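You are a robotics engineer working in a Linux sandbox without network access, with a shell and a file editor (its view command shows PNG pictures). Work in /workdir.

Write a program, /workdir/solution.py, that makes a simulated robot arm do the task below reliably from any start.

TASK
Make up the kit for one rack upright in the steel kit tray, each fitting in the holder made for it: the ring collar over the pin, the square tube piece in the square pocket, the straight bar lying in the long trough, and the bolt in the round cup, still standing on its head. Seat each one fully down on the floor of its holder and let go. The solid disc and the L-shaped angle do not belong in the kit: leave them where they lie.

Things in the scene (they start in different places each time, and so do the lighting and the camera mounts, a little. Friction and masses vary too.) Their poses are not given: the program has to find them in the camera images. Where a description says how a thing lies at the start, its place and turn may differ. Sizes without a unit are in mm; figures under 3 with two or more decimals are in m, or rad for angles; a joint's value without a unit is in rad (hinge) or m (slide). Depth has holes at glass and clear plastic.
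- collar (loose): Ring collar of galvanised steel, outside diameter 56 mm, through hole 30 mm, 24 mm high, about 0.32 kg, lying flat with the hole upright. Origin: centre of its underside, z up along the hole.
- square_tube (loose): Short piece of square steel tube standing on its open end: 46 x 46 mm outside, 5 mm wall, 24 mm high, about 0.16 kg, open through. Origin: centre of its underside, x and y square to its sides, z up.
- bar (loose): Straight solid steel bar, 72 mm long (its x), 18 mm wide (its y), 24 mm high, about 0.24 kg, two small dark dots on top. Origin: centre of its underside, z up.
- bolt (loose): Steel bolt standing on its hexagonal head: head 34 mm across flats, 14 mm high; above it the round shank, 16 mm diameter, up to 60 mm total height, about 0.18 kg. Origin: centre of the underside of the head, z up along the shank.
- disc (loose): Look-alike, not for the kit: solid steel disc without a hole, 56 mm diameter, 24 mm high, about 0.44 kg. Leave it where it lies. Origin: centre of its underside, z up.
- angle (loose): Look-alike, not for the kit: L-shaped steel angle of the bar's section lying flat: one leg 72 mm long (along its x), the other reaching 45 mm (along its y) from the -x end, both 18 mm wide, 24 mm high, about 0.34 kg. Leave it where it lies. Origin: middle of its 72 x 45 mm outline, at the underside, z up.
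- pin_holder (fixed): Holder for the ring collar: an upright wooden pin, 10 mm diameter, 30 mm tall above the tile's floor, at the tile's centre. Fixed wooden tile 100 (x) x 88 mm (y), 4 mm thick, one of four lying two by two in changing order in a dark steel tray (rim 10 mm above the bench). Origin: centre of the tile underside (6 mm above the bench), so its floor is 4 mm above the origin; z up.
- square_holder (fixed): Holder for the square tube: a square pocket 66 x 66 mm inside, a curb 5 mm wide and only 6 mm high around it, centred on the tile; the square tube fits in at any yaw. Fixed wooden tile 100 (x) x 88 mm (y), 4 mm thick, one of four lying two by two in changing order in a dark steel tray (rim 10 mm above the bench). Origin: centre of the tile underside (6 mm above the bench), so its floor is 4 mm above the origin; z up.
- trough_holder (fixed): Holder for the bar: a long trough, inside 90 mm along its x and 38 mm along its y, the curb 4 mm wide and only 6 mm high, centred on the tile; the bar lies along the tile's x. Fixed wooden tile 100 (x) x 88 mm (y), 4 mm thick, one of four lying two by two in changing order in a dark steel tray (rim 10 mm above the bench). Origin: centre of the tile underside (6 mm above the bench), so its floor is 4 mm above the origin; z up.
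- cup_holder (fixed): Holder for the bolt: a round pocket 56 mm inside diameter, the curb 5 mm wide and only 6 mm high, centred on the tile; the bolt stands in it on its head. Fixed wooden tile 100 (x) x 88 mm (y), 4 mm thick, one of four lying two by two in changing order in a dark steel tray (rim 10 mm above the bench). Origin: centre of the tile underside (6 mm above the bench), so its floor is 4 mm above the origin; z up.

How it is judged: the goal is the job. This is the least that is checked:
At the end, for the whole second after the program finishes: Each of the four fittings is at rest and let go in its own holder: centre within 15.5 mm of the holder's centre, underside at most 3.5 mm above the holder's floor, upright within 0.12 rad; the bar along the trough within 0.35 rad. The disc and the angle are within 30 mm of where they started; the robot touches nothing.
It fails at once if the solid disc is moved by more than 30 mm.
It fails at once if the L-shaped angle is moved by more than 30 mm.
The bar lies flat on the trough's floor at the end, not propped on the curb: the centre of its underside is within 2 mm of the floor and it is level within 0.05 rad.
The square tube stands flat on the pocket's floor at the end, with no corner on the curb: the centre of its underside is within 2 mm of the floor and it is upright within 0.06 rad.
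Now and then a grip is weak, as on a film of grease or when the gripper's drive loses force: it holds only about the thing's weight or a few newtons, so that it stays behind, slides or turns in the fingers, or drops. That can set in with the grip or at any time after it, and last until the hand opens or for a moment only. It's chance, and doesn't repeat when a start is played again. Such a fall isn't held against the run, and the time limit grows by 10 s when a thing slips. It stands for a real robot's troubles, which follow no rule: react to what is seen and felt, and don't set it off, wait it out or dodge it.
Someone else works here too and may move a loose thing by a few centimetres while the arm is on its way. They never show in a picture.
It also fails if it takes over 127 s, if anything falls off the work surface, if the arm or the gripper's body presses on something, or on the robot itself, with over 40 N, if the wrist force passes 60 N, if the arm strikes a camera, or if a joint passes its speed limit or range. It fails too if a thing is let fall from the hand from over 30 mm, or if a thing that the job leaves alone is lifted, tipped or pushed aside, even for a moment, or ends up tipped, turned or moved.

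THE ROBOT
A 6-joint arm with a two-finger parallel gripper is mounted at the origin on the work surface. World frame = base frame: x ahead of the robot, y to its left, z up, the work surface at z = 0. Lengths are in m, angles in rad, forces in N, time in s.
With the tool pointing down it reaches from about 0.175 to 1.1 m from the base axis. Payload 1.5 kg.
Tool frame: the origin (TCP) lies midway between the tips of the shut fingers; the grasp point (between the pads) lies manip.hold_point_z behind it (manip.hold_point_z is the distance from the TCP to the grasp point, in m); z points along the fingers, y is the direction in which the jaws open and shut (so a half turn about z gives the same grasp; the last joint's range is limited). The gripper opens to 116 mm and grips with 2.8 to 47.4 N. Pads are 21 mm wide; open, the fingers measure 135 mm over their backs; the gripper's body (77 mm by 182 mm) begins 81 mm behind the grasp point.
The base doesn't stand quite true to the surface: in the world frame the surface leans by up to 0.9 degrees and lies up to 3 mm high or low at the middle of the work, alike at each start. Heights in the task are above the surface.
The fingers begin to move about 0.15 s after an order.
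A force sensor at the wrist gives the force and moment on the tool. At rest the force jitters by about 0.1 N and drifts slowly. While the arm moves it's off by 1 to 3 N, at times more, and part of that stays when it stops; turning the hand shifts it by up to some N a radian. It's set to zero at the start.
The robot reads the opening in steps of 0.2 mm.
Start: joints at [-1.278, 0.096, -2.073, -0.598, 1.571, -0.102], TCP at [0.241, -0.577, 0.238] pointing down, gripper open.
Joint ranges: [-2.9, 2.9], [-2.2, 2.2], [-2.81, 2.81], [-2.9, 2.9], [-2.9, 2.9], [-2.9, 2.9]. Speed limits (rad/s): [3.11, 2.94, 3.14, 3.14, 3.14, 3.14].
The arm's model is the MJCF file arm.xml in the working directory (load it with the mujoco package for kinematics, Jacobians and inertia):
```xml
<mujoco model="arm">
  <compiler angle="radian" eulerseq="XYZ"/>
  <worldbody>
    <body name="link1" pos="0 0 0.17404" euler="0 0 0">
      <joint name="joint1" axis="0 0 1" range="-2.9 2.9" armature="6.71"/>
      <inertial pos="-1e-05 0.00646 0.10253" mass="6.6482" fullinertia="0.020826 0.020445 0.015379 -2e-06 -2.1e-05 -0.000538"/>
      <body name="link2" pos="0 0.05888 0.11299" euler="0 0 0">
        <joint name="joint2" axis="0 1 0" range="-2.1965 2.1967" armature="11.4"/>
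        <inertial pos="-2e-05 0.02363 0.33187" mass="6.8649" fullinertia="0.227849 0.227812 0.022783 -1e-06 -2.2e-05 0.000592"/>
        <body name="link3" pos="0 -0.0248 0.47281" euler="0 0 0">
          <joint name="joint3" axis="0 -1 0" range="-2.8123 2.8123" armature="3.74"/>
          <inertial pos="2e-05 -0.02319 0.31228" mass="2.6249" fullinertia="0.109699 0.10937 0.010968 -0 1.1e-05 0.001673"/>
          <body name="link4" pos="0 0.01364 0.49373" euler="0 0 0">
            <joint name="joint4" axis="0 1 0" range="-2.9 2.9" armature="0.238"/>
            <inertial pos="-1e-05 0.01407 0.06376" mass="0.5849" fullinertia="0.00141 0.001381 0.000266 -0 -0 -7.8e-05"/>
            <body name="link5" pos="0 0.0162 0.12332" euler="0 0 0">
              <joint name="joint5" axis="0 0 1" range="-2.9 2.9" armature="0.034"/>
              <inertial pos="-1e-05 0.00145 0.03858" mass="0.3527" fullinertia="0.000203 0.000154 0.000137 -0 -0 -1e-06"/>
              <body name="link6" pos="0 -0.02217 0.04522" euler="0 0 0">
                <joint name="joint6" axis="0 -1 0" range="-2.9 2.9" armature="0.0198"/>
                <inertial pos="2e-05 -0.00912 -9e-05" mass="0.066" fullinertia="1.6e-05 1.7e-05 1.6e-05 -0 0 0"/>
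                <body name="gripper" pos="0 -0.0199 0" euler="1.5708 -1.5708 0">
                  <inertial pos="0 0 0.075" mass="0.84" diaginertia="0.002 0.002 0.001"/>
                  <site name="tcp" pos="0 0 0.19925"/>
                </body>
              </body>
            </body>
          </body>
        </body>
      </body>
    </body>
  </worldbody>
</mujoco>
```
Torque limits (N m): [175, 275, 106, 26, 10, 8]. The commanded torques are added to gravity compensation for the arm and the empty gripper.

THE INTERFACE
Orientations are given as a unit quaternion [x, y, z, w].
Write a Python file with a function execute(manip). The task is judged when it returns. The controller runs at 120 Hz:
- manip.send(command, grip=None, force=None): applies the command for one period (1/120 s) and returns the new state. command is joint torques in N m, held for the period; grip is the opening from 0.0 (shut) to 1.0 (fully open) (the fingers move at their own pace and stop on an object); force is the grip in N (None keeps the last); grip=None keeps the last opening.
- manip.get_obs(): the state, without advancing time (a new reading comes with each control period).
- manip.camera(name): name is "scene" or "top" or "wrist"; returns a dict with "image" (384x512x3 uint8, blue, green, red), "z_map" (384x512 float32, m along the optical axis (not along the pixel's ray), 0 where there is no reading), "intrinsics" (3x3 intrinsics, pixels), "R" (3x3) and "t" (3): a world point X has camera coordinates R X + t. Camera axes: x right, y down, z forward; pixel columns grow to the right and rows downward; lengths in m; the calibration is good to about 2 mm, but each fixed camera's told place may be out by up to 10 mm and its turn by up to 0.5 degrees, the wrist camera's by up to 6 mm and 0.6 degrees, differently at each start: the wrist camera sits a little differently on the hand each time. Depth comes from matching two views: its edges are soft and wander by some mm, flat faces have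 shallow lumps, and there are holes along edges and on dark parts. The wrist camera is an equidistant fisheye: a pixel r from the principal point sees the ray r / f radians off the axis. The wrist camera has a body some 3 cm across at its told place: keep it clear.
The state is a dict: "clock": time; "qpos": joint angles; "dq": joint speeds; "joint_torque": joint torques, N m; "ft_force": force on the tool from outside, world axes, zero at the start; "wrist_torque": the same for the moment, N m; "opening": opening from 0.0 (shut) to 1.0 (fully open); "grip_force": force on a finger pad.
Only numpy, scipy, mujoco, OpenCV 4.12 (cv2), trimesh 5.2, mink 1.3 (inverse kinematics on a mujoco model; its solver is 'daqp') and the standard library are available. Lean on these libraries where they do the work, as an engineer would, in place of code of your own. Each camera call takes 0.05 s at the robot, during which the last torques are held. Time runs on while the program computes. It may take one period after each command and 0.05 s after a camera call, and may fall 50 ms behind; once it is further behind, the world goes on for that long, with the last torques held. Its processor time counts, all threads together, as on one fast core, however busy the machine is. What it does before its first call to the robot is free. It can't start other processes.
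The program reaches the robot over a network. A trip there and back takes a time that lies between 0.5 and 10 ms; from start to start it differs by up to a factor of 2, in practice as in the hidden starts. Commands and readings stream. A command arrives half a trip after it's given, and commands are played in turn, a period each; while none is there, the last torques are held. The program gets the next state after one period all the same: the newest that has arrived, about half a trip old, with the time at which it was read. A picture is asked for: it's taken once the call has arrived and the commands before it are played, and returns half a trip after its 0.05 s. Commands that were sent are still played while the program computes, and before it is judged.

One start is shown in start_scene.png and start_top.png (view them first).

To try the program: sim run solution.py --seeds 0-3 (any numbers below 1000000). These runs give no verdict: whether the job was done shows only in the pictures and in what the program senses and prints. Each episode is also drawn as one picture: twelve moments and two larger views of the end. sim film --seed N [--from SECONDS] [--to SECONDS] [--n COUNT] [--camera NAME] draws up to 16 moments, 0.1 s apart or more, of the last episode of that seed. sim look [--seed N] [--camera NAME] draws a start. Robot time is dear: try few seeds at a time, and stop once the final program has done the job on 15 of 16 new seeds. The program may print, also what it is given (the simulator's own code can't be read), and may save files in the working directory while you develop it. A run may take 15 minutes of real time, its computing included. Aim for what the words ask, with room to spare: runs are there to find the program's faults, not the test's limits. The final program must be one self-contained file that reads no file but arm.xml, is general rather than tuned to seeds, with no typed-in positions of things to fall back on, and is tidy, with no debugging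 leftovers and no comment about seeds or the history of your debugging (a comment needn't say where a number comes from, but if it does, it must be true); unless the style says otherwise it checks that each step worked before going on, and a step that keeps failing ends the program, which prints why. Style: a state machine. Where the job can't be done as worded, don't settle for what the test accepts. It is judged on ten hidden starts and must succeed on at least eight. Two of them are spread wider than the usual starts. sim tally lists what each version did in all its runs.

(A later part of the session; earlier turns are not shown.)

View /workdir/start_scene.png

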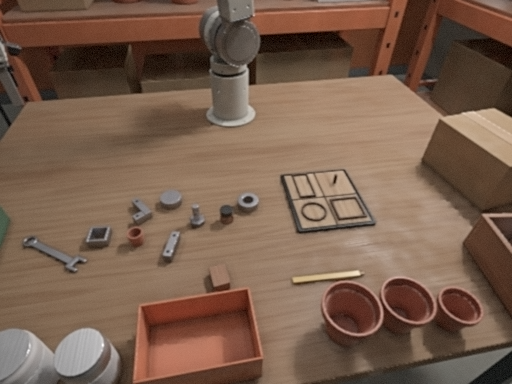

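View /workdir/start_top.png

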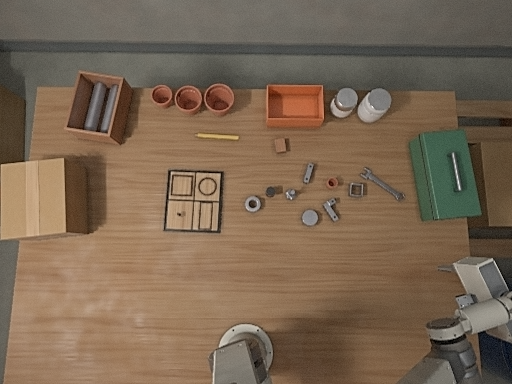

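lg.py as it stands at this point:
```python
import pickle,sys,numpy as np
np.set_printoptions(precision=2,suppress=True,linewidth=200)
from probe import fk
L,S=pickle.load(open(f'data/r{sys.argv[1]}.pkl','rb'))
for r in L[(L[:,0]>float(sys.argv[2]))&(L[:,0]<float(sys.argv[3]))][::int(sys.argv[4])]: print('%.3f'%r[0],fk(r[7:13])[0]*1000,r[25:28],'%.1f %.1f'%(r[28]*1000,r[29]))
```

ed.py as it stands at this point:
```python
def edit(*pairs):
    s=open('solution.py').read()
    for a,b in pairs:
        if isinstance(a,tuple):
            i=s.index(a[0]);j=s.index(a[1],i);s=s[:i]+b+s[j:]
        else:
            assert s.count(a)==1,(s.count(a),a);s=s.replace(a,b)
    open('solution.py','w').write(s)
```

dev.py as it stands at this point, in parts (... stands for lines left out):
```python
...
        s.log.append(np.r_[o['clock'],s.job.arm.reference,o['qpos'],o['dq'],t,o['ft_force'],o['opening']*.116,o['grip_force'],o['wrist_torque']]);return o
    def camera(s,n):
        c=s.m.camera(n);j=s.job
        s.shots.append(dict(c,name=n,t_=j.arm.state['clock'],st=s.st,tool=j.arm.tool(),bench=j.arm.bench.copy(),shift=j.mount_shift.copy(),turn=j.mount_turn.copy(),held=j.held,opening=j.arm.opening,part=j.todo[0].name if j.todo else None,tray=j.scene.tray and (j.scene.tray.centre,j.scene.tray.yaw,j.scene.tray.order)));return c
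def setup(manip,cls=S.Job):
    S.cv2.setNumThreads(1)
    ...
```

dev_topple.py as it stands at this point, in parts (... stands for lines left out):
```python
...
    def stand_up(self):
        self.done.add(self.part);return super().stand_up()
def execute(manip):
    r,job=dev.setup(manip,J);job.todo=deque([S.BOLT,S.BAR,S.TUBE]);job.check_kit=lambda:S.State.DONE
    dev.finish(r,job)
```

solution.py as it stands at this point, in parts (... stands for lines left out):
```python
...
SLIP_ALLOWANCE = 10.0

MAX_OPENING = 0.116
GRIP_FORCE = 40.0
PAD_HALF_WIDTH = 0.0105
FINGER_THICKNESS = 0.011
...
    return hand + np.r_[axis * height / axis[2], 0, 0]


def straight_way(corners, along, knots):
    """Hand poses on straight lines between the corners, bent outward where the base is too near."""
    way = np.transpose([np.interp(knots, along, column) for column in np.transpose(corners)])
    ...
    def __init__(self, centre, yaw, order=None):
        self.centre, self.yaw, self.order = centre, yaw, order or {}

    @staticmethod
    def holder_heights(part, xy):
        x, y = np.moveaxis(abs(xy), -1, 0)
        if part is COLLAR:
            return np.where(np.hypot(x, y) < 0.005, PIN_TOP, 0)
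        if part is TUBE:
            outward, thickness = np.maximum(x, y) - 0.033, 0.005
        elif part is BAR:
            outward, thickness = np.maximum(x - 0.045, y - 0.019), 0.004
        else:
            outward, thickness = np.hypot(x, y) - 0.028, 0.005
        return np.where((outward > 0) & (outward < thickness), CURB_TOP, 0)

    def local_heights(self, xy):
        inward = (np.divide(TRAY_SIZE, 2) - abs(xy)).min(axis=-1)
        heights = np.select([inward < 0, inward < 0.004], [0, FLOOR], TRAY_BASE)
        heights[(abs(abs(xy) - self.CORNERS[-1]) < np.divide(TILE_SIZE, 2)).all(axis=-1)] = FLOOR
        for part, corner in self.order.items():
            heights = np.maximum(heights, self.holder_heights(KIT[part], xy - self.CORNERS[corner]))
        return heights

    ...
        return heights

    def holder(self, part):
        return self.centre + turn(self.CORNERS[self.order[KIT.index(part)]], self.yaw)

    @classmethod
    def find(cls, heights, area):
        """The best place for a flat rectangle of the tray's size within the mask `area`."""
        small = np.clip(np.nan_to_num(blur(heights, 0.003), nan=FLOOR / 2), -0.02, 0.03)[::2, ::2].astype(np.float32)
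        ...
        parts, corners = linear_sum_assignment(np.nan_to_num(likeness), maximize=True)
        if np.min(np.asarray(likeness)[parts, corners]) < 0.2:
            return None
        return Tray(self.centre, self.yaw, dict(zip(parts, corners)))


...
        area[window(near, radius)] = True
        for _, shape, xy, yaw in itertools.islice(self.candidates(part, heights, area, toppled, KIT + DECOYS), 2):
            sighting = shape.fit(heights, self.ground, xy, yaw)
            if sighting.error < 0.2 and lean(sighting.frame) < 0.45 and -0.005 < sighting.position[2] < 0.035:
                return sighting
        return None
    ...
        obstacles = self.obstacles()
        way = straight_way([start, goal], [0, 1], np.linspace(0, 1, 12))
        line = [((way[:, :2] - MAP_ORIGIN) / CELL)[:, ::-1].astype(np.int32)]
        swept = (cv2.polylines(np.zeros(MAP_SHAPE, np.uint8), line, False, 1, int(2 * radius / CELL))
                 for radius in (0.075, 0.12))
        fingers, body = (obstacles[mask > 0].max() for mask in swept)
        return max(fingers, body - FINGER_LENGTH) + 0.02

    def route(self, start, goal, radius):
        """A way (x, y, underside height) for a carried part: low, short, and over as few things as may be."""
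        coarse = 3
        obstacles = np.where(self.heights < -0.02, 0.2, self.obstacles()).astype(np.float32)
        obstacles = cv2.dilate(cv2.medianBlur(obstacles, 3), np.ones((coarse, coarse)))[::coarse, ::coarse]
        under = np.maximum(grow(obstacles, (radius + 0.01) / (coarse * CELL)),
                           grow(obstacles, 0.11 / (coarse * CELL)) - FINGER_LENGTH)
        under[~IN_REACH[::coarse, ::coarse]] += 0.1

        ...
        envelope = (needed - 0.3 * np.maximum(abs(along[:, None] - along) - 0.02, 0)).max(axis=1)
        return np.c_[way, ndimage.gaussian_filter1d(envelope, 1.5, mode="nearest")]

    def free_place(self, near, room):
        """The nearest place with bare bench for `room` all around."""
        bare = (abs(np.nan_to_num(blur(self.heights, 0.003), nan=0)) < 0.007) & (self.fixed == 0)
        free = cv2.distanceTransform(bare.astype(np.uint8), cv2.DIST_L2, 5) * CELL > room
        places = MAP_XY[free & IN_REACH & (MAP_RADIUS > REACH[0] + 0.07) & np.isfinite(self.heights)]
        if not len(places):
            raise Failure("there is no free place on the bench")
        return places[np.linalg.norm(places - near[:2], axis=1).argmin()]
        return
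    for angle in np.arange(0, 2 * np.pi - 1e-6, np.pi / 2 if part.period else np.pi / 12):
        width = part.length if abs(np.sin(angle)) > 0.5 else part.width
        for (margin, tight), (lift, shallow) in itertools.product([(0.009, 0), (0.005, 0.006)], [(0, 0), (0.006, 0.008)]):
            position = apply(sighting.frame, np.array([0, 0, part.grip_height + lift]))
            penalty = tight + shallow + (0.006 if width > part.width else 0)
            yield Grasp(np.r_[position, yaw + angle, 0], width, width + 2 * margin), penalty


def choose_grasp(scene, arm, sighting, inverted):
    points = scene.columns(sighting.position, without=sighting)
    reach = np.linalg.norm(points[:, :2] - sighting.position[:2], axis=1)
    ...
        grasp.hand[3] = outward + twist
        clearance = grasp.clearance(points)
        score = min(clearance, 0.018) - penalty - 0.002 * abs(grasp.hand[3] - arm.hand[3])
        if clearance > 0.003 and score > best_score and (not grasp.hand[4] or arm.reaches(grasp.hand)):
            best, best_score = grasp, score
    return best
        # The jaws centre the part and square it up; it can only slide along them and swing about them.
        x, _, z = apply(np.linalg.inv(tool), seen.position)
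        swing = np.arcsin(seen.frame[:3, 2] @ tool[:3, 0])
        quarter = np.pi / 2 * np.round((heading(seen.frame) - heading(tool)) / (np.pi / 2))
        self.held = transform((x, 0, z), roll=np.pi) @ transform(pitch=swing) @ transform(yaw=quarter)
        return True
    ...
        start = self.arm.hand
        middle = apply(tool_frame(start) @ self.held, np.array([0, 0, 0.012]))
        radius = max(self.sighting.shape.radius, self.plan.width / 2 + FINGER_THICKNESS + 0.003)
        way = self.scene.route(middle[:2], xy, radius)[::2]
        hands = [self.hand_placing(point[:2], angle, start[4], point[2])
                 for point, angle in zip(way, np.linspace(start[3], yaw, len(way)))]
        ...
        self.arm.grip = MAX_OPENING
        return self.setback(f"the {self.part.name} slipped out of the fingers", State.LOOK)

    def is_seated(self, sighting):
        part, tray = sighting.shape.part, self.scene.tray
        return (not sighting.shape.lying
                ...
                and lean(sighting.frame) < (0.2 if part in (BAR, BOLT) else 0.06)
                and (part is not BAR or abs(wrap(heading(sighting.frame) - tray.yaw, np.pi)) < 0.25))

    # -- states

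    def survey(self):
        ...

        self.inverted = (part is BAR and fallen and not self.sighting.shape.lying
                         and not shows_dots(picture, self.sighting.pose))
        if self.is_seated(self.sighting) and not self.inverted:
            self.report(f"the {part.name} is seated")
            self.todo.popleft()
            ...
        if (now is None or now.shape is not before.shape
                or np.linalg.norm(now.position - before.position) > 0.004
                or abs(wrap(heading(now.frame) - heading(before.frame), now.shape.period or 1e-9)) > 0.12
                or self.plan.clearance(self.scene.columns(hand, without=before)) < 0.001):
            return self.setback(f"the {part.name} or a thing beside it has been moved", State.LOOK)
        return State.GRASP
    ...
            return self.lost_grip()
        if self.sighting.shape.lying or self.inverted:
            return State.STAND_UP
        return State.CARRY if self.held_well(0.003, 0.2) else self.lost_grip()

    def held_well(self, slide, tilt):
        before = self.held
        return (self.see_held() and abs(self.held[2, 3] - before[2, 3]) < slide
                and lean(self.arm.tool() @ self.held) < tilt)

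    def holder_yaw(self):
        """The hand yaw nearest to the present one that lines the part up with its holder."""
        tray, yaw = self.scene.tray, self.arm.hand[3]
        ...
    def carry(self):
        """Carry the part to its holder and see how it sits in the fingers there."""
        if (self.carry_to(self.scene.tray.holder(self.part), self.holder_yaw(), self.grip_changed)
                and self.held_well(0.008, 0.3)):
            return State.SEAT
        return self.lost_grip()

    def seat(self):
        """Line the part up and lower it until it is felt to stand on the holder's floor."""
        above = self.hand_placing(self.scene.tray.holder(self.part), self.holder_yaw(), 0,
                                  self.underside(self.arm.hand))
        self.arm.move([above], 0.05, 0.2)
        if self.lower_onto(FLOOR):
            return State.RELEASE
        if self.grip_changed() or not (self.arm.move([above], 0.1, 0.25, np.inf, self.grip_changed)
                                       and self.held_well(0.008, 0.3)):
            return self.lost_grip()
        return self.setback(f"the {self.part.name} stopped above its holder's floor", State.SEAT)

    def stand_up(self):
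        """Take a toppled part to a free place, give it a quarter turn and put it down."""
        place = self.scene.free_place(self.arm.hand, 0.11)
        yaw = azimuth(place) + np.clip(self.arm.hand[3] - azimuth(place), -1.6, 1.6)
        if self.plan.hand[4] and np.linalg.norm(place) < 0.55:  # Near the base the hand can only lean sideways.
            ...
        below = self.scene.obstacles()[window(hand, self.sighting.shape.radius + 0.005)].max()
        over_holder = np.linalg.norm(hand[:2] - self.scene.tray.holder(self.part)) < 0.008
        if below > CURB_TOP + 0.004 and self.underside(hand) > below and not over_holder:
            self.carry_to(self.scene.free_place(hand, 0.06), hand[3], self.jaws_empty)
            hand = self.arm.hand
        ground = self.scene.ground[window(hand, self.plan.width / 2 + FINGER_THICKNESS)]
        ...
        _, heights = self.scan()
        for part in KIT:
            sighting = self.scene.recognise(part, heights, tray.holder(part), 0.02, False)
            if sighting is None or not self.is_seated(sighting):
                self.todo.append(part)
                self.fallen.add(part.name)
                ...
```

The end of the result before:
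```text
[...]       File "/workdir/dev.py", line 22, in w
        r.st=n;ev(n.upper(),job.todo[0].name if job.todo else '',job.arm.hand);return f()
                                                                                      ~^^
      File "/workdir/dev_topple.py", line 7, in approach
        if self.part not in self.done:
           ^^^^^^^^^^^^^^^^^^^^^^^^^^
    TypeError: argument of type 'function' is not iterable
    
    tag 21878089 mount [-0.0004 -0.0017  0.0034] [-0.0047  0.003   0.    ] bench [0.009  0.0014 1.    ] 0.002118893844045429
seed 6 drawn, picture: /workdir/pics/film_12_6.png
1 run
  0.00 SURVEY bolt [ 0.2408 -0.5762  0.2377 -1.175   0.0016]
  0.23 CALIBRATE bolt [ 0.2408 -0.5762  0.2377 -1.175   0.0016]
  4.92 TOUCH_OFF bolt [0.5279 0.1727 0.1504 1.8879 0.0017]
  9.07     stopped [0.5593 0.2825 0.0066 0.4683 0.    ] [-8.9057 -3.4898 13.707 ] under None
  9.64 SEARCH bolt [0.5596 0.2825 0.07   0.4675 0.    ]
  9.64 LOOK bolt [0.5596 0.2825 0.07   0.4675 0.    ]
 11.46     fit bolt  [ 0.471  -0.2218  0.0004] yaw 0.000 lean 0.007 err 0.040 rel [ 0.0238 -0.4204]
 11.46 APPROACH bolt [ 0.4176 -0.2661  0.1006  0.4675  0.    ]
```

```bash
cd /workdir; sed -i 's/done=set()/laid=set()/; s/self\.done/self.laid/' dev_topple.py; mv data/r* old;  sim run dev_topple.py --seeds 6; cat data/r*.txt
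```

```text
seed 6: ran (103.94 s, 0.39 s of it while the program computed)
  peaks (forces smoothed over 0.04 s; joint_speed as a share of its limit): {'wrist_N': 14.76, 'joint_speed': 0.64}
  printed:
      18.1 s  the bolt slipped out of the fingers
      29.1 s  the bolt is seated
      39.9 s  the bar had toppled and was put down anew
    dots True [58, 39, 24, 49, 58, 58, 57, 58, 58, 57, 56, 56, 56, 39, 24, 51, 66]
      45.6 s  the bar shifted in the fingers
    dots True [57, 44, 23, 47, 58, 57, 56, 57, 57, 56, 56, 56, 56, 42, 22, 48, 66]
      56.3 s  the bar had toppled and was put down anew
    dots True [156, 119, 59, 115, 145, 146, 151, 159, 165, 172, 177, 182, 184, 142, 75, 127, 182]
    dots True [175, 168, 62, 66, 167, 164, 165, 164, 161, 160, 160, 159, 155, 156, 64, 70, 150]
      69.1 s  the bar is seated
      79.4 s  the square tube had toppled and was put down anew
      89.8 s  the square tube had toppled and was put down anew
     102.3 s  the square tube is seated
     102.3 s  complete
    tag 21889408 mount [-0.0004 -0.0017  0.0034] [-0.0047  0.003   0.    ] bench [0.009  0.0014 1.    ] 0.0021092627827494917
seed 6 drawn, picture: /workdir/pics/film_13_6.png
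1 run
  0.00 SURVEY bolt [ 0.2408 -0.5762  0.2377 -1.175   0.0016]
  0.23 CALIBRATE bolt [ 0.2408 -0.5762  0.2377 -1.175   0.0016]
  4.93 TOUCH_OFF bolt [0.5279 0.1727 0.1504 1.888  0.0017]
  9.05     stopped [0.5593 0.2823 0.0066 0.4683 0.    ] [-8.8187 -3.4766 13.4967] under None
  9.62 SEARCH bolt [0.5595 0.2825 0.07   0.4675 0.    ]
  9.62 LOOK bolt [0.5595 0.2825 0.07   0.4675 0.    ]
 11.44     fit bolt  [ 0.4708 -0.2216  0.0005] yaw 0.000 lean 0.006 err 0.026 rel [ 0.0237 -0.4201]
 11.44 APPROACH bolt [ 0.4176 -0.2661  0.1006  0.4675  0.    ]
 14.32 GRASP bolt [ 0.471  -0.1576  0.0809 -1.5708 -0.885 ]
 16.81 LIFT bolt [ 0.471  -0.2216  0.0285 -1.5708 -0.885 ]
 17.29 STAND_UP bolt [ 0.471  -0.2216  0.0505 -1.5708 -0.885 ]
 17.35     stopped [ 0.4712 -0.2216  0.0504 -1.5713 -0.8854] [-0.3124 -0.0283 -1.7999] under 0.0221
 18.06 ## the bolt slipped out of the fingers
 18.06 LOOK bolt [ 0.4712 -0.2216  0.1    -1.5713 -0.8854]
 19.05     fit bolt  [ 0.4712 -0.2361  0.0003] yaw 0.000 lean 0.006 err 0.046 rel [ 0.0241 -0.4346]
 19.05 APPROACH bolt [ 0.4635 -0.1523  0.1006 -1.5713  0.    ]
 20.23     fit bolt  [ 0.4709 -0.2364  0.0004] yaw 0.000 lean 0.001 err 0.043 rel [ 0.0238 -0.4349]
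 20.23 GRASP bolt [ 0.4713 -0.236   0.0806 -1.5708  0.    ]
 22.30 LIFT bolt [ 0.4713 -0.236   0.0193 -1.5708  0.    ]
 22.90     fit bolt  [ 0.472  -0.2379  0.0228] yaw -0.000 lean 0.005 err 0.166 rel [ 0.0249 -0.4364]
 22.90 CARRY bolt [ 0.4713 -0.236   0.0413 -1.5708  0.    ]
 25.87     fit bolt  [0.4473 0.1982 0.0319] yaw 0.389 lean 0.005 err 0.158 rel [ 0.0002 -0.0003]
 25.87 SEAT bolt [ 0.4464  0.2001  0.0507 -1.1822  0.    ]
 27.42     stopped [ 0.4463  0.1998  0.0292 -1.1812 -0.001 ] [-0.8453 -0.1266  3.7026] under 0.0105
 27.42 RELEASE bolt [ 0.4463  0.1998  0.0292 -1.1812 -0.001 ]
 28.45 LOOK bolt [ 0.4463  0.1999  0.0842 -1.1812 -0.001 ]
 29.11     fit bolt  [0.4463 0.1988 0.0106] yaw 0.000 lean 0.007 err 0.016 rel [-0.0008  0.0003]
 29.11 ## the bolt is seated
 29.11 SEARCH bar [ 0.4128  0.2609  0.1006 -1.1791  0.    ]
 29.11 LOOK bar [ 0.4128  0.2609  0.1006 -1.1791  0.    ]
 31.09     fit bar  [ 0.6    -0.3777  0.0004] yaw 2.061 lean 0.004 err 0.020 rel [ 0.0472 -0.5684]
 31.09 APPROACH bar [ 0.5704 -0.3189  0.1007 -1.1791  0.    ]
 33.08 GRASP bar [ 0.5647 -0.3965  0.0524  0.4901 -0.7854]
 34.98 LIFT bar [ 0.6    -0.3777  0.0124  0.4901 -0.7854]
 35.47 STAND_UP bar [ 0.6    -0.3777  0.0344  0.4901 -0.7854]
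 39.93     stopped [ 0.6361 -0.3278  0.0089  0.492   0.7855] [-0.6223  0.6     1.4158] under -0.0002
 39.93 ## the bar had toppled and was put down anew
 39.93 RELEASE bar [ 0.6361 -0.3278  0.0089  0.492   0.7855]
 41.08 LOOK bar [ 0.6846 -0.3018  0.0639  0.492   0.7855]
 42.12     fit bar lying [ 0.6354 -0.3278  0.0003] yaw 0.483 lean 0.010 err 0.010 rel [ 0.0826 -0.5185]
 42.12 APPROACH bar [ 0.5787 -0.3673  0.1006  0.492   0.    ]
 43.47 GRASP bar [ 0.6709 -0.3092  0.0507  0.4828  0.7854]
 45.43 LIFT bar [ 0.6355 -0.3277  0.0107  0.4828  0.7854]
 45.55     stopped [ 0.6357 -0.3275  0.011   0.482   0.785 ] [-0.518  -0.2382 -0.4865] under 0.0002
 45.65 ## the bar shifted in the fingers
 45.65 SET_DOWN bar [ 0.6357 -0.3275  0.011   0.482   0.785 ]
 45.89 RELEASE bar [ 0.6357 -0.3275  0.0098  0.482   0.785 ]
 47.03 LOOK bar [ 0.6844 -0.3021  0.0648  0.482   0.785 ]
 48.08     fit bar lying [ 0.635  -0.3275  0.0003] yaw 0.475 lean 0.014 err 0.012 rel [ 0.0822 -0.5182]
 48.08 APPROACH bar [ 0.5779 -0.3665  0.1006  0.482   0.    ]
 49.42 GRASP bar [ 0.6706 -0.3091  0.0507  0.4753  0.7854]
 51.38 LIFT bar [ 0.6351 -0.3274  0.0107  0.4753  0.7854]
 51.87 STAND_UP bar [ 0.6351 -0.3274  0.0327  0.4753  0.7854]
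 56.34     stopped [ 0.6387 -0.3265  0.0126  0.4752 -0.787 ] [-0.7454 -0.7461  1.3501] under 0.0002
 56.34 ## the bar had toppled and was put down anew
 56.34 RELEASE bar [ 0.6387 -0.3265  0.0126  0.4752 -0.787 ]
 57.48 LOOK bar [ 0.5896 -0.3518  0.0676  0.4752 -0.787 ]
 58.41     fit bar  [ 0.6403 -0.3258  0.0004] yaw 2.049 lean 0.005 err 0.026 rel [ 0.0875 -0.5166]
 58.41 APPROACH bar [ 0.5806 -0.3651  0.1006  0.4752  0.    ]
 60.03     fit bar  [ 0.64   -0.3258  0.0005] yaw 2.058 lean 0.003 err 0.021 rel [ 0.0872 -0.5166]
 60.03 GRASP bar [ 0.6403 -0.3258  0.0494 -1.0929  0.    ]
 61.62 LIFT bar [ 0.6403 -0.3258  0.0094 -1.0929  0.    ]
 62.23     fit bar  [ 0.6402 -0.3257  0.0223] yaw 2.051 lean 0.003 err 0.073 rel [ 0.0874 -0.5164]
 62.23 CARRY bar [ 0.6403 -0.3258  0.0314 -1.0929  0.    ]
 65.73     fit bar  [0.5526 0.1904 0.0322] yaw 3.054 lean 0.003 err 0.071 rel [-0.0002 -0.0003]
 65.73 SEAT bar [ 0.5533  0.1907  0.041  -0.0734  0.    ]
 67.30     stopped [ 0.5535  0.1904  0.0195 -0.0735 -0.0005] [-0.9908 -0.047   2.2568] under 0.0106
 67.30 RELEASE bar [ 0.5535  0.1904  0.0195 -0.0735 -0.0005]
 68.33 LOOK bar [ 0.5534  0.1904  0.0745 -0.0735 -0.0005]
 69.14     fit bar  [0.5519 0.1909 0.0105] yaw -0.059 lean 0.003 err 0.032 rel [-0.0009  0.0002]
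 69.14 ## the bar is seated
 69.14 SEARCH square tube [ 0.4838  0.1878  0.1006 -0.0735  0.    ]
 69.14 LOOK square tube [ 0.4838  0.1878  0.1006 -0.0735  0.    ]
 70.37     fit square tube  [ 0.6868 -0.0496 -0.0008] yaw 0.352 lean 0.014 err 0.054 rel [ 0.1273 -0.3321]
 70.37 APPROACH square tube [ 0.6183 -0.0546  0.1006 -0.0735  0.    ]
 71.92 GRASP square tube [ 0.6731 -0.0122  0.0512 -1.2189 -0.7854]
 73.82 LIFT square tube [ 0.6868 -0.0498  0.0112 -1.2189 -0.7854]
 74.30 STAND_UP square tube [ 0.6868 -0.0498  0.0332 -1.2189 -0.7854]
 79.42     stopped [ 0.6819 -0.2665  0.0232 -1.2208  0.7853] [-1.2802 -0.1551  4.4959] under 0.0
 79.42 ## the square tube had toppled and was put down anew
 79.42 RELEASE square tube [ 0.6819 -0.2665  0.0232 -1.2208  0.7853]
 80.57 LOOK square tube [ 0.7008 -0.3181  0.0782 -1.2208  0.7853]
 81.64     fit square tube lying [ 0.6799 -0.2681  0.0003] yaw 1.931 lean 0.005 err 0.057 rel [ 0.1204 -0.5506]
 81.64 APPROACH square tube [ 0.6509 -0.204   0.1007 -1.2208  0.    ]
 82.83 GRASP square tube [ 0.6646 -0.2275  0.0669 -1.2104 -0.7854]
 84.84 LIFT square tube [ 0.68   -0.2682  0.0233 -1.2104 -0.7854]
 85.33 STAND_UP square tube [ 0.68   -0.2682  0.0453 -1.2104 -0.7854]
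 89.81     stopped [ 0.6801 -0.2704  0.0123 -1.2122  0.7852] [-0.7964  1.2381  4.3691] under 0.0001
 89.81 ## the square tube had toppled and was put down anew
 89.81 RELEASE square tube [ 0.6801 -0.2704  0.0123 -1.2122  0.7852]
 90.95 LOOK square tube [ 0.6994 -0.3219  0.0673 -1.2122  0.7852]
 92.03     fit square tube  [ 0.6802 -0.2699 -0.0009] yaw 0.360 lean 0.012 err 0.071 rel [ 0.1206 -0.5524]
 92.03 APPROACH square tube [ 0.6486 -0.2083  0.1006 -1.2122  0.    ]
 93.10     fit square tube  [ 0.6804 -0.2705 -0.0002] yaw 0.356 lean 0.025 err 0.059 rel [ 0.1208 -0.5529]
 93.10 GRASP square tube [ 0.6801 -0.27    0.0481 -1.2106  0.    ]
 94.69 LIFT square tube [ 0.6801 -0.27    0.0081 -1.2106  0.    ]
 95.29     fit square tube  [ 0.681  -0.2706  0.0218] yaw 0.360 lean 0.032 err 0.130 rel [ 0.1214 -0.553 ]
 95.29 CARRY square tube [ 0.6801 -0.27    0.0301 -1.2106  0.    ]
 98.93     fit square tube  [0.5601 0.2818 0.0325] yaw 1.501 lean 0.024 err 0.145 rel [ 0.0006 -0.0007]
 98.93 SEAT square tube [ 0.5595  0.2825  0.0407 -0.0734  0.    ]
100.58     stopped [ 0.559   0.2824  0.0183 -0.0755  0.0005] [-0.6744  0.1286  0.6578] under 0.0097
100.58 RELEASE square tube [ 0.559   0.2824  0.0183 -0.0755  0.0005]
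101.61 LOOK square tube [ 0.559   0.2824  0.0733 -0.0755  0.0005]
102.27     fit square tube  [0.5596 0.2824 0.0092] yaw -0.068 lean 0.016 err 0.054 rel [ 0.0001 -0.    ]
102.27 ## the square tube is seated
102.27 SEARCH  [ 0.4893  0.2799  0.1006 -0.0755  0.    ]
102.27 ## complete
```

```bash
cd /workdir; python lg.py 21889408 17.1 17.9 3; python lg.py 21889408 45.3 45.9 4;  sim film --seed 6 --from 50 --to 58 --n 12
```

View /workdir/pics/film_13_6.png

```text
17.108 [ 471.3  -221.47   42.92] [-0.19 -0.07 -0.84] 14.9 40.0
17.133 [ 471.34 -221.48   44.87] [-0.1   0.01 -1.19] 14.9 40.0
17.158 [ 471.37 -221.48   46.38] [-0.13 -0.09 -1.08] 14.9 40.0
17.183 [ 471.37 -221.48   47.37] [-0.4  -0.11 -1.07] 14.9 40.0
17.208 [ 471.36 -221.48   47.91] [-0.41 -0.26 -1.45] 14.9 40.0
17.233 [ 471.39 -221.48   48.14] [-0.47 -0.15 -1.89] 14.9 40.0
17.258 [ 471.45 -221.5    48.25] [-0.08 -0.09 -1.96] 14.9 40.0
17.283 [ 471.48 -221.5    48.33] [-0.34 -0.21 -2.05] 14.9 40.0
17.308 [ 471.5  -221.51   48.38] [-0.25 -0.03 -2.1 ] 14.9 40.0
17.333 [ 471.54 -221.53   48.47] [-0.37 -0.01 -1.99] 15.1 19.9
17.358 [ 471.58 -221.53   48.57] [-0.19 -0.03 -1.3 ] 15.1 15.4
17.383 [ 471.59 -221.54   48.57] [-0.02  0.29 -1.3 ] 15.1 14.1
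17.408 [ 471.59 -221.56   48.63] [-0.44 -0.26 -0.19] 10.4 0.0
17.433 [ 471.59 -221.55   48.61] [ 0.03  0.06 -0.34] 6.1 0.0
17.458 [ 471.61 -221.53   48.59] [0.08 1.25 0.07] 3.5 0.9
17.483 [ 471.6  -221.56   48.61] [-0.    0.03 -0.44] 2.1 0.2
17.508 [ 471.59 -221.56   48.62] [ 0.02 -0.14 -0.19] 1.2 0.0
17.533 [ 471.68 -221.57   48.86] [-0.12  0.21 -1.4 ] 0.7 0.0
17.558 [ 471.95 -221.64   49.65] [ 0.8  -0.33 -0.87] 0.5 0.0
17.583 [ 471.96 -221.63   50.76] [ 0.36 -0.48 -1.47] 0.5 0.0
17.608 [ 471.87 -221.62   52.39] [-0.11 -0.34 -1.64] 0.5 0.0
17.633 [ 471.83 -221.6    54.7 ] [-0.39 -0.08 -1.5 ] 0.5 0.0
17.658 [ 471.79 -221.6    57.69] [-0.26 -0.1  -1.72] 0.5 0.0
17.683 [ 471.79 -221.6    61.33] [-0.45 -0.03 -2.29] 0.5 0.0
17.708 [ 471.81 -221.6    65.48] [ 0.69 -0.04 -1.38] 0.5 0.0
17.733 [ 471.84 -221.61   70.  ] [-0.03 -0.47 -0.63] 0.5 0.0
17.758 [ 471.88 -221.62   74.68] [ 0.62 -0.04  0.24] 0.5 0.0
17.783 [ 471.91 -221.63   79.31] [ 0.44 -0.33  0.35] 0.5 0.0
17.808 [ 471.94 -221.63   83.6 ] [-0.02 -0.16  0.56] 0.5 0.0
17.833 [ 471.96 -221.63   87.38] [ 0.08 -0.11  0.65] 0.5 0.0
17.858 [ 471.97 -221.64   90.58] [ 0.41 -0.28  0.73] 0.5 0.0
17.883 [ 471.99 -221.64   93.14] [ 0.68 -0.29  1.36] 0.5 0.0
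45.308 [ 635.71 -327.47    7.74] [-0.41 -0.19  0.29] 75.7 0.0
45.342 [ 635.72 -327.49    7.77] [-0.63 -0.19  2.14] 71.7 19.2
45.375 [ 635.71 -327.51    7.76] [-0.4  -0.09  1.27] 71.5 40.0
45.408 [ 635.7  -327.5     7.76] [-0.51 -0.12  0.94] 71.5 40.0
45.442 [ 635.7  -327.5     7.76] [-0.51 -0.05  0.84] 71.5 40.0
45.475 [ 635.7  -327.51    7.76] [-0.52 -0.    0.94] 71.5 40.0
45.508 [ 635.71 -327.51    7.77] [-0.47 -0.07  0.82] 71.5 40.0
45.542 [ 635.72 -327.5     7.83] [-0.95 -0.04 -0.44] 71.7 13.7
45.575 [ 635.74 -327.52    7.84] [-0.12 -0.06  0.86] 72.0 9.4
45.608 [ 635.75 -327.52    7.85] [-0.26 -0.04  0.69] 72.0 8.6
45.642 [ 635.75 -327.52    7.85] [-0.15 -0.08  0.65] 72.0 8.4
45.675 [ 635.75 -327.51    7.85] [-0.26 -0.03  0.68] 72.0 8.4
45.708 [ 635.75 -327.52    7.85] [-0.23  0.1   0.67] 72.0 8.4
45.742 [ 635.75 -327.53    7.7 ] [ 0.23 -0.12  2.06] 72.0 8.4
45.775 [ 635.4 -327.4    6.9] [-0.71 -0.56  0.87] 72.0 8.4
45.808 [ 635.4  -327.36    6.34] [-0.81  0.45  0.95] 72.0 8.4
45.842 [ 635.39 -327.37    6.26] [-0.8  -0.47 -0.54] 72.0 8.4
45.875 [ 635.39 -327.37    6.27] [-0.87 -0.23  0.38] 72.0 8.4
picture: /workdir/pics/part_0_6.png
```

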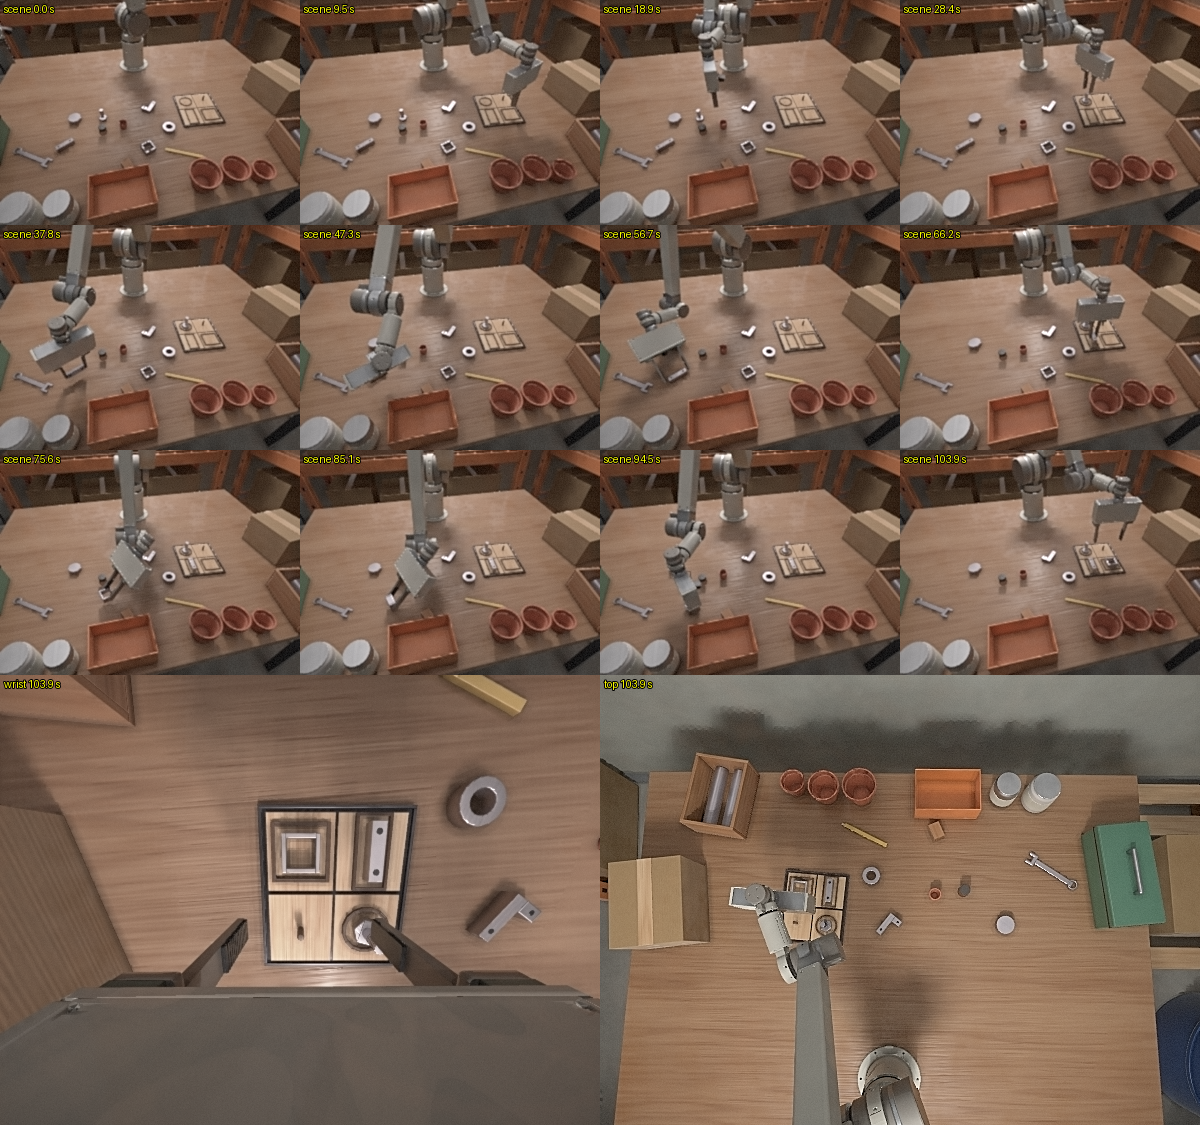

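```bash
cd /workdir; python - <<'E'
from ed import edit
edit(
("GRIP_FORCE = 40.0","GRIP_FORCE = 28.0"),
("def straight_way(",'''def body_envelope(pitch):
    """The radius that the gripper's body takes up around the TCP, and its height over the TCP."""
    sine = abs(np.sin(pitch))
    return 0.115 + 0.06 * sine, FINGER_LENGTH * np.cos(pitch) - BODY_HALF_SIZE[0] * sine


def straight_way('''),
("        swept = (cv2.poly","        body_radius, body_height = body_envelope(max(abs(start[4]), abs(goal[4])))\n        swept = (cv2.poly"),
("(0.075, 0.12))","(0.075, body_radius))"),("max(fingers, body - FINGER_LENGTH)","max(fingers, body - body_height)"),
("def route(self, start, goal, radius):","def route(self, start, goal, radius, pitch):"),
("        coarse = 3\n","        coarse = 3\n        body_radius, body_height = body_envelope(pitch)\n"),
("grow(obstacles, 0.11 / (coarse * CELL)) - FINGER_LENGTH)","grow(obstacles, body_radius / (coarse * CELL)) - body_height)"),
("route(middle[:2], xy, radius)","route(middle[:2], xy, radius, start[4])"),
(("    def free_place(","        if not len(places)"),'''    def free_place(self, near, pitch):
        """The nearest place with bare bench, and with room for a hand that leans by `pitch` either way."""
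        heights = np.fmax(abs(blur(self.heights, 0.003)), self.fixed)
        body_radius, body_height = body_envelope(pitch)
        free = IN_REACH & (MAP_RADIUS > REACH[0] + 0.07) & np.isfinite(self.heights)
        for height, room in ((0.005, 0.065), (body_height, body_radius - 0.02), (0.08, 2 * body_radius - 0.1)):
            free &= cv2.distanceTransform((heights < height).astype(np.uint8), cv2.DIST_L2, 5) * CELL > room
        places = MAP_XY[free]
'''),
("free_place(self.arm.hand, 0.11)","free_place(self.arm.hand, self.plan.hand[4])"),("free_place(hand, 0.06)","free_place(hand, hand[4])"),
("free_place(self.arm.hand, self.plan.hand[4])","free_place(self.arm.hand, self.part.toppled / 2)"),
(("    @staticmethod\n    def holder_heights","    def local_heights"),'''    @staticmethod
    def beyond_pocket(part, xy):
        """How far points, given from the holder's centre, lie outside the inner wall of its curb."""
        x, y = np.moveaxis(abs(xy), -1, 0)
        if part is TUBE:
            return np.maximum(x, y) - 0.033
        if part is BAR:
            return np.maximum(x - 0.045, y - 0.019)
        return np.hypot(x, y) - 0.028

    @classmethod
    def holder_heights(cls, part, xy):
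        if part is COLLAR:
            return np.where(np.linalg.norm(xy, axis=-1) < 0.005, PIN_TOP, 0)
        outward = cls.beyond_pocket(part, xy)
        return np.where((outward > 0) & (outward < (0.004 if part is BAR else 0.005)), CURB_TOP, 0)

'''),
("KIT[part], xy - self.CORNERS","part, xy - self.CORNERS"),("self.order[KIT.index(part)]","self.order[part]"),("dict(zip(parts, corners))","dict(zip(KIT, corners))"),
("    @classmethod\n    def find(",'''    def seats(self, sighting):
        """Whether the sighted part stands flat on its holder's floor, clear of the curb."""
        part = sighting.shape.part
        outline = turn(apply(sighting.pose, part.mesh.vertices)[:, :2] - self.holder(part), -self.yaw)
        return (not sighting.shape.lying
                and np.linalg.norm(sighting.position[:2] - self.holder(part)) < 0.011
                and (part is COLLAR or self.beyond_pocket(part, outline).max() < 0)
                and abs(sighting.position[2] - FLOOR) < 0.0025
                and lean(sighting.frame) < (0.15 if part is BAR else 0.05)
                and (part is not BAR or abs(wrap(heading(sighting.frame) - self.yaw, np.pi)) < 0.25))

    @classmethod
    def find('''),
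(("    def is_seated(","    # -- states"),""),
("if self.is_seated(self.sighting)","if self.scene.tray.seats(self.sighting)"),("not self.is_seated(sighting)","not tray.seats(sighting)"),
("            if sighting.error < 0.2 and lean(sighting.frame) < 0.45 and -0.005 < sighting.position[2] < 0.035:",
 "            if (sighting.error < (0.15 if shape.lying else 0.2) and lean(sighting.frame) < 0.5\n                    and -0.003 < sighting.position[2] < 0.035):"),
(("        for (margin, tight), (lift","def choose_grasp"),'''        askew = abs(sighting.frame[:2, 2] @ turn(np.array([0, 1]), yaw + angle))
        for margin, lift in itertools.product((0.009, 0.005, 0.003), (0, 0.006)):
            height = part.grip_height + lift + PAD_HALF_WIDTH * np.sin(lean(sighting.frame))
            penalty = 1.5 * (0.009 - margin + lift) + 0.1 * askew + (0.006 if width > part.width else 0)
            hand = np.r_[apply(sighting.frame, np.array([0, 0, height])), yaw + angle, 0]
            yield Grasp(hand, width, width + 2 * margin), penalty


'''),
("clearance > 0.003 and","clearance > 0.0015 and"),("without=before)) < 0.001","without=before)) < -0.0005"),
("        quarter = np.pi / 2 *","        swing = swing if abs(swing) > 0.06 else 0.0\n        quarter = np.pi / 2 *"),
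("self.held_well(0.003, 0.2)","self.held_well(0.003)"),
(("    def held_well(","    def holder_yaw"),'''    def held_well(self, slide):
        """Whether the part is seen in the fingers much as it was before."""
        before = self.held
        return (self.see_held() and abs(self.held[2, 3] - before[2, 3]) < slide
                and abs(self.held[0, 2] - before[0, 2]) < 0.2)

'''),
("and self.held_well(0.008, 0.3)):\n            return State.SEAT","and self.held_well(0.006)):\n            return State.SEAT"),
("self.held_well(0.008, 0.3)","self.held_well(0.006)"),
('''        above = self.hand_placing(self.scene.tray.holder(self.part), self.holder_yaw(), 0,
                                  self.underside(self.arm.hand))
        self.arm.move([above], 0.05, 0.2)
        if self.lower_onto(FLOOR):''','''        level = -np.arcsin(self.held[0, 2])
        above = self.hand_placing(self.scene.tray.holder(self.part), self.holder_yaw(), level,
                                  self.underside(self.arm.hand))
        if self.arm.move([above], 0.05, 0.2, 8.0, self.grip_changed) and self.lower_onto(FLOOR):'''),
)
E
sed -i 's/j.scene.tray.order)))/{k.name:v for k,v in j.scene.tray.order.items()})))/' dev.py
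cat > dev_drop.py <<'E'
import sys;sys.path.insert(0,'/workdir')
import dev,solution as S,numpy as np
def execute(manip):
    r,job=dev.setup(manip);rng=np.random.default_rng();dropped=set();left=[0];trig={p:rng.uniform(.02,.13) for p in S.KIT}
    send=r.send
    def s2(t,grip=None,force=None):
        if r.st=='carry' and job.part not in dropped:
            if np.linalg.norm(job.arm.tool()[:2,3]-job.scene.tray.holder(job.part))<trig[job.part]+.03:
                dropped.add(job.part);left[0]=14;print('inject',job.part.name,round(trig[job.part],3),round(job.arm.state['clock'],1))
        if left[0]: left[0]-=1;grip=(job.plan.width+.004)/.116
        return send(t,grip,force)
    r.send=s2
    dev.finish(r,job)
E
sed -i 's/\[S.BOLT,S.BAR,S.TUBE\]/[S.BOLT,S.BAR]/' dev_topple.py
mv data/r* old;  sim run dev_topple.py --seeds 7; cat data/r*.txt; mv data/r* old; sim run dev_drop.py --seeds 8-9
```

```text
seed 7: ran (80.24 s, 0.42 s of it while the program computed)
  peaks (forces smoothed over 0.04 s; joint_speed as a share of its limit): {'wrist_N': 14.44, 'joint_speed': 0.64}
  printed:
      20.6 s  the bolt had toppled and was put down anew
      31.3 s  the bolt had toppled and was put down anew
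      44.6 s  the bolt is seated
      54.9 s  the bar had toppled and was put down anew
    dots False [67, 68, 65, 68, 69, 68, 68, 69, 67, 66, 67, 64, 65, 63, 63, 61, 60]
      58.3 s  the bar's dots are on its other side
    dots True [71, 60, 30, 56, 72, 73, 72, 70, 69, 70, 71, 72, 72, 58, 28, 48, 74]
      67.2 s  the bar had toppled and was put down anew
    dots True [131, 79, 61, 127, 134, 137, 139, 141, 144, 144, 147, 149, 148, 90, 67, 137, 153]
    dots True [152, 93, 67, 133, 148, 148, 147, 149, 147, 147, 143, 141, 139, 98, 64, 121, 141]
      78.6 s  the bar is seated
      78.6 s  complete
    tag 21907511 mount [-0.0008  0.003  -0.0003] [0.0006 0.006  0.    ] bench [0.009  0.0014 1.    ] 0.0021073618465143867
seed 7 drawn, picture: /workdir/pics/film_14_7.png
1 run
  0.00 SURVEY bolt [ 0.2408 -0.5762  0.2377 -1.175   0.0016]
  0.23 CALIBRATE bolt [ 0.2408 -0.5762  0.2377 -1.175   0.0016]
  5.05 TOUCH_OFF bolt [0.5341 0.1977 0.1542 1.9232 0.002 ]
  8.77     stopped [ 0.5496  0.2061  0.0103  0.3597 -0.0001] [-8.42   -2.4334 13.4974] under None
  9.33 SEARCH bolt [0.5496 0.2063 0.07   0.3591 0.    ]
  9.33 LOOK bolt [0.5496 0.2063 0.07   0.3591 0.    ]
 10.93     fit bolt  [ 0.6289 -0.2243  0.0006] yaw -0.173 lean 0.005 err 0.017 rel [ 0.1695 -0.5381]
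 10.93 APPROACH bolt [ 0.5698 -0.2596  0.1006  0.3591  0.    ]
 12.27 GRASP bolt [ 0.6401 -0.1613  0.081   1.3976  0.885 ]
 14.75 LIFT bolt [ 0.629  -0.2244  0.0286  1.3976  0.885 ]
 15.23 STAND_UP bolt [ 0.629  -0.2244  0.0506  1.3976  0.885 ]
 20.60     stopped [ 0.5072 -0.3851  0.0145  0.9724 -0.8855] [-1.3386 -0.7065  2.2008] under -0.0005
 20.60 ## the bolt had toppled and was put down anew
 20.60 RELEASE bolt [ 0.5072 -0.3851  0.0145  0.9724 -0.8855]
 21.79 LOOK bolt [ 0.4693 -0.4407  0.0695  0.9724 -0.8855]
 22.77     fit bolt lying [ 0.5093 -0.3866 -0.001 ] yaw -2.191 lean 0.024 err 0.027 rel [ 0.0499 -0.7004]
 22.77 APPROACH bolt [ 0.4732 -0.446   0.1007  0.9506  0.    ]
 23.95 GRASP bolt [ 0.4802 -0.427   0.0556  0.9502 -0.885 ]
 26.07 LIFT bolt [ 0.5099 -0.3854  0.0138  0.9502 -0.885 ]
 26.55 STAND_UP bolt [ 0.5099 -0.3854  0.0358  0.9502 -0.885 ]
 31.33     stopped [ 0.5024 -0.3861  0.0282  0.9449  0.8869] [-0.1723  0.4624  1.6929] under -0.0005
 31.33 ## the bolt had toppled and was put down anew
 31.33 RELEASE bolt [ 0.5024 -0.3861  0.0282  0.9449  0.8869]
 32.52 LOOK bolt [ 0.5419 -0.3314  0.0832  0.9449  0.8869]
 33.58     fit bolt  [ 0.5025 -0.3862  0.0006] yaw 0.000 lean 0.000 err 0.018 rel [ 0.0431 -0.7   ]
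 33.58 APPROACH bolt [ 0.468  -0.4468  0.1006  0.9447  0.    ]
 34.73     fit bolt  [ 0.5028 -0.3861  0.0006] yaw -0.000 lean 0.005 err 0.044 rel [ 0.0434 -0.6999]
 34.73 GRASP bolt [ 0.5025 -0.3862  0.0809  1.0472  0.    ]
 36.80 LIFT bolt [ 0.5025 -0.3862  0.0196  1.0472  0.    ]
 37.40     fit bolt  [ 0.5032 -0.3861  0.0228] yaw -0.000 lean 0.006 err 0.159 rel [ 0.0438 -0.6999]
 37.40 CARRY bolt [ 0.5025 -0.3862  0.0416  1.0472  0.    ]
 41.37     fit bolt  [0.4592 0.3138 0.0321] yaw -0.523 lean 0.005 err 0.166 rel [-0.0001  0.    ]
 41.37 SEAT bolt [0.4592 0.3134 0.0505 1.0472 0.    ]
 42.88     stopped [ 0.4594  0.3135  0.0295  1.0482 -0.0007] [-1.2527 -0.7398  2.7103] under 0.0109
 42.88 RELEASE bolt [ 0.4594  0.3135  0.0295  1.0482 -0.0007]
 43.92 LOOK bolt [ 0.4593  0.3135  0.0845  1.0482 -0.0007]
 44.58     fit bolt  [0.4592 0.3137 0.0108] yaw 0.000 lean 0.002 err 0.028 rel [-0.0002 -0.0002]
 44.58 ## the bolt is seated
 44.58 SEARCH bar [0.4314 0.2496 0.1006 1.0482 0.    ]
 44.58 LOOK bar [0.4314 0.2496 0.1006 1.0482 0.    ]
 45.77     fit bar  [0.5366 0.0577 0.0006] yaw 0.833 lean 0.006 err 0.027 rel [-0.0274 -0.2395]
 45.77 APPROACH bar [ 0.5081 -0.0039  0.1007  1.0482  0.    ]
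 47.70 GRASP bar [ 0.5071  0.0847  0.0526 -0.7381 -0.7854]
 49.60 LIFT bar [ 0.5366  0.0578  0.0126 -0.7381 -0.7854]
 50.08 STAND_UP bar [ 0.5366  0.0578  0.0346 -0.7381 -0.7854]
 54.89     stopped [ 0.5364  0.0581  0.0095 -1.4649  0.7871] [-0.3426 -0.7216  1.1985] under 0.0004
 54.89 ## the bar had toppled and was put down anew
 54.89 RELEASE bar [ 0.5364  0.0581  0.0095 -1.4649  0.7871]
 56.03 LOOK bar [ 0.5422  0.0032  0.0645 -1.4649  0.7871]
 57.03     fit bar lying [0.5355 0.0586 0.0004] yaw 1.673 lean 0.012 err 0.020 rel [-0.0286 -0.2386]
 57.03 APPROACH bar [ 0.5214  0.1262  0.1006 -1.4649  0.    ]
 58.28 ## the bar's dots are on its other side
 58.28 APPROACH bar [ 0.5315  0.0983  0.0509 -1.469  -0.7854]
 60.34 GRASP bar [ 0.5396  0.0187  0.0509 -1.469   0.7854]
 62.31 LIFT bar [ 0.5356  0.0585  0.0109 -1.469   0.7854]
 62.79 STAND_UP bar [ 0.5356  0.0585  0.0329 -1.469   0.7854]
 67.25     stopped [ 0.5363  0.0593  0.0128 -1.4623 -0.7869] [-0.1213  0.1751  0.705 ] under 0.0003
 67.25 ## the bar had toppled and was put down anew
 67.25 RELEASE bar [ 0.5363  0.0593  0.0128 -1.4623 -0.7869]
 68.39 LOOK bar [ 0.5303  0.1141  0.0678 -1.4623 -0.7869]
 69.32     fit bar  [0.5371 0.0574 0.0005] yaw 0.102 lean 0.012 err 0.026 rel [-0.027  -0.2397]
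 69.32 APPROACH bar [ 0.5211  0.1273  0.1006 -1.4623  0.    ]
 70.97     fit bar  [0.5364 0.0566 0.0008] yaw 0.121 lean 0.004 err 0.020 rel [-0.0277 -0.2406]
 70.97 GRASP bar [0.5372 0.0573 0.0496 0.1021 0.    ]
 72.57 LIFT bar [0.5372 0.0573 0.0096 0.1021 0.    ]
 73.17     fit bar  [0.5368 0.0545 0.0228] yaw 0.184 lean 0.001 err 0.095 rel [-0.0272 -0.2427]
 73.17 CARRY bar [0.5372 0.0573 0.0316 0.1021 0.    ]
 75.23     fit bar  [0.5643 0.2956 0.0321] yaw -0.142 lean 0.001 err 0.065 rel [ 0.0002 -0.0016]
 75.23 SEAT bar [ 0.5653  0.297   0.0408 -0.1577  0.    ]
 76.73     stopped [ 0.565   0.2971  0.0198 -0.1562 -0.    ] [-0.5584 -0.1394  0.7409] under 0.011
 76.73 RELEASE bar [ 0.565   0.2971  0.0198 -0.1562 -0.    ]
 77.77 LOOK bar [ 0.565   0.2971  0.0748 -0.1562 -0.    ]
 78.57     fit bar  [0.5637 0.2974 0.0107] yaw 2.978 lean 0.003 err 0.021 rel [-0.0004  0.0002]
 78.57 ## the bar is seated
 78.57 SEARCH  [ 0.4953  0.3003  0.1006 -0.1562  0.    ]
 78.57 ## complete
seed 8: ran (79.23 s, 3.14 s of it while the program computed)
  peaks (forces smoothed over 0.04 s; joint_speed as a share of its limit): {'wrist_N': 15.58, 'joint_speed': 0.64}; upsets: ['collar was moved 16 mm at 10.8 s']
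  printed:
    inject collar 0.084 17.2
      17.6 s  the collar shifted in the fingers
      18.3 s  the collar slipped out of the fingers
      28.0 s  the collar is seated
    inject square tube 0.052 37.0
      37.4 s  the square tube shifted in the fingers
      38.2 s  the square tube slipped out of the fingers
      44.0 s  the square tube was not found
      50.4 s  the square tube was not found
      56.8 s  the square tube was not found
      64.4 s  the square tube was not found
      71.3 s  the square tube was not found
      77.6 s  the square tube was not found
    Traceback (most recent call last):
      File "/workdir/dev.py", line 38, in finish
        try: job.run();job.report('complete')
             ~~~~~~~^^
      File "/workdir/solution.py", line 863, in run
        state = getattr(self, state.name.lower())()
      File "/workdir/dev.py", line 22, in w
        r.st=n;ev(n.upper(),job.todo[0].name if job.todo else '',job.arm.hand);return f()
                                                                                      ~^^
      File "/workdir/solution.py", line 1077, in search
        return self.setback(f"the {self.part.name} was not found", State.SEARCH)
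               ~~~~~~~~~~~~^^^^^^^^^^^^^^^^^^^^^^^^^^^^^^^^^^^^^^^^^^^^^^^^^^^^^
      File "/workdir/solution.py", line 873, in setback
        raise Failure(f"{reason}, {self.MAX_SETBACKS} times")
    solution.Failure: the square tube was not found, 6 times
    
    tag 21915785 mount [0.0009 0.0029 0.0006] [0.0035 0.0017 0.    ] bench [0.009  0.0012 1.    ] 0.002067639155976169
seed 9: ran (86.81 s, 0.61 s of it while the program computed)
  peaks (forces smoothed over 0.04 s; joint_speed as a share of its limit): {'wrist_N': 13.21, 'joint_speed': 0.64}; upsets: ['collar was moved 22 mm at 10.6 s']
  printed:
    inject collar 0.062 17.2
      17.6 s  the collar shifted in the fingers
      18.3 s  the collar slipped out of the fingers
      27.5 s  the collar is seated
    inject square tube 0.039 33.5
      33.9 s  the square tube shifted in the fingers
      34.7 s  the square tube slipped out of the fingers
      43.3 s  the square tube is seated
      48.7 s  the bar shifted in the fingers
    dots True [149, 94, 72, 135, 146, 146, 145, 145, 144, 144, 145, 147, 149, 101, 73, 146, 154]
    inject bar 0.123 56.4
      56.8 s  the bar shifted in the fingers
      57.6 s  the bar slipped out of the fingers
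    dots True [133, 115, 64, 93, 141, 144, 145, 144, 144, 143, 147, 150, 154, 140, 72, 112, 163]
    dots True [159, 145, 76, 127, 167, 163, 162, 159, 160, 160, 162, 162, 158, 119, 72, 105, 151]
      67.0 s  the bar is seated
    inject bolt 0.045 74.1
      74.4 s  the bolt shifted in the fingers
      84.3 s  the bolt is seated
      85.1 s  complete
    tag 21916792 mount [ 0.0005 -0.0017  0.0029] [ 0.0002 -0.0064  0.    ] bench [0.009  0.0013 1.    ] 0.002103141424605895
seed 8 drawn, picture: /workdir/pics/film_16_8.png
seed 9 drawn, picture: /workdir/pics/film_16_9.png
2 run
```

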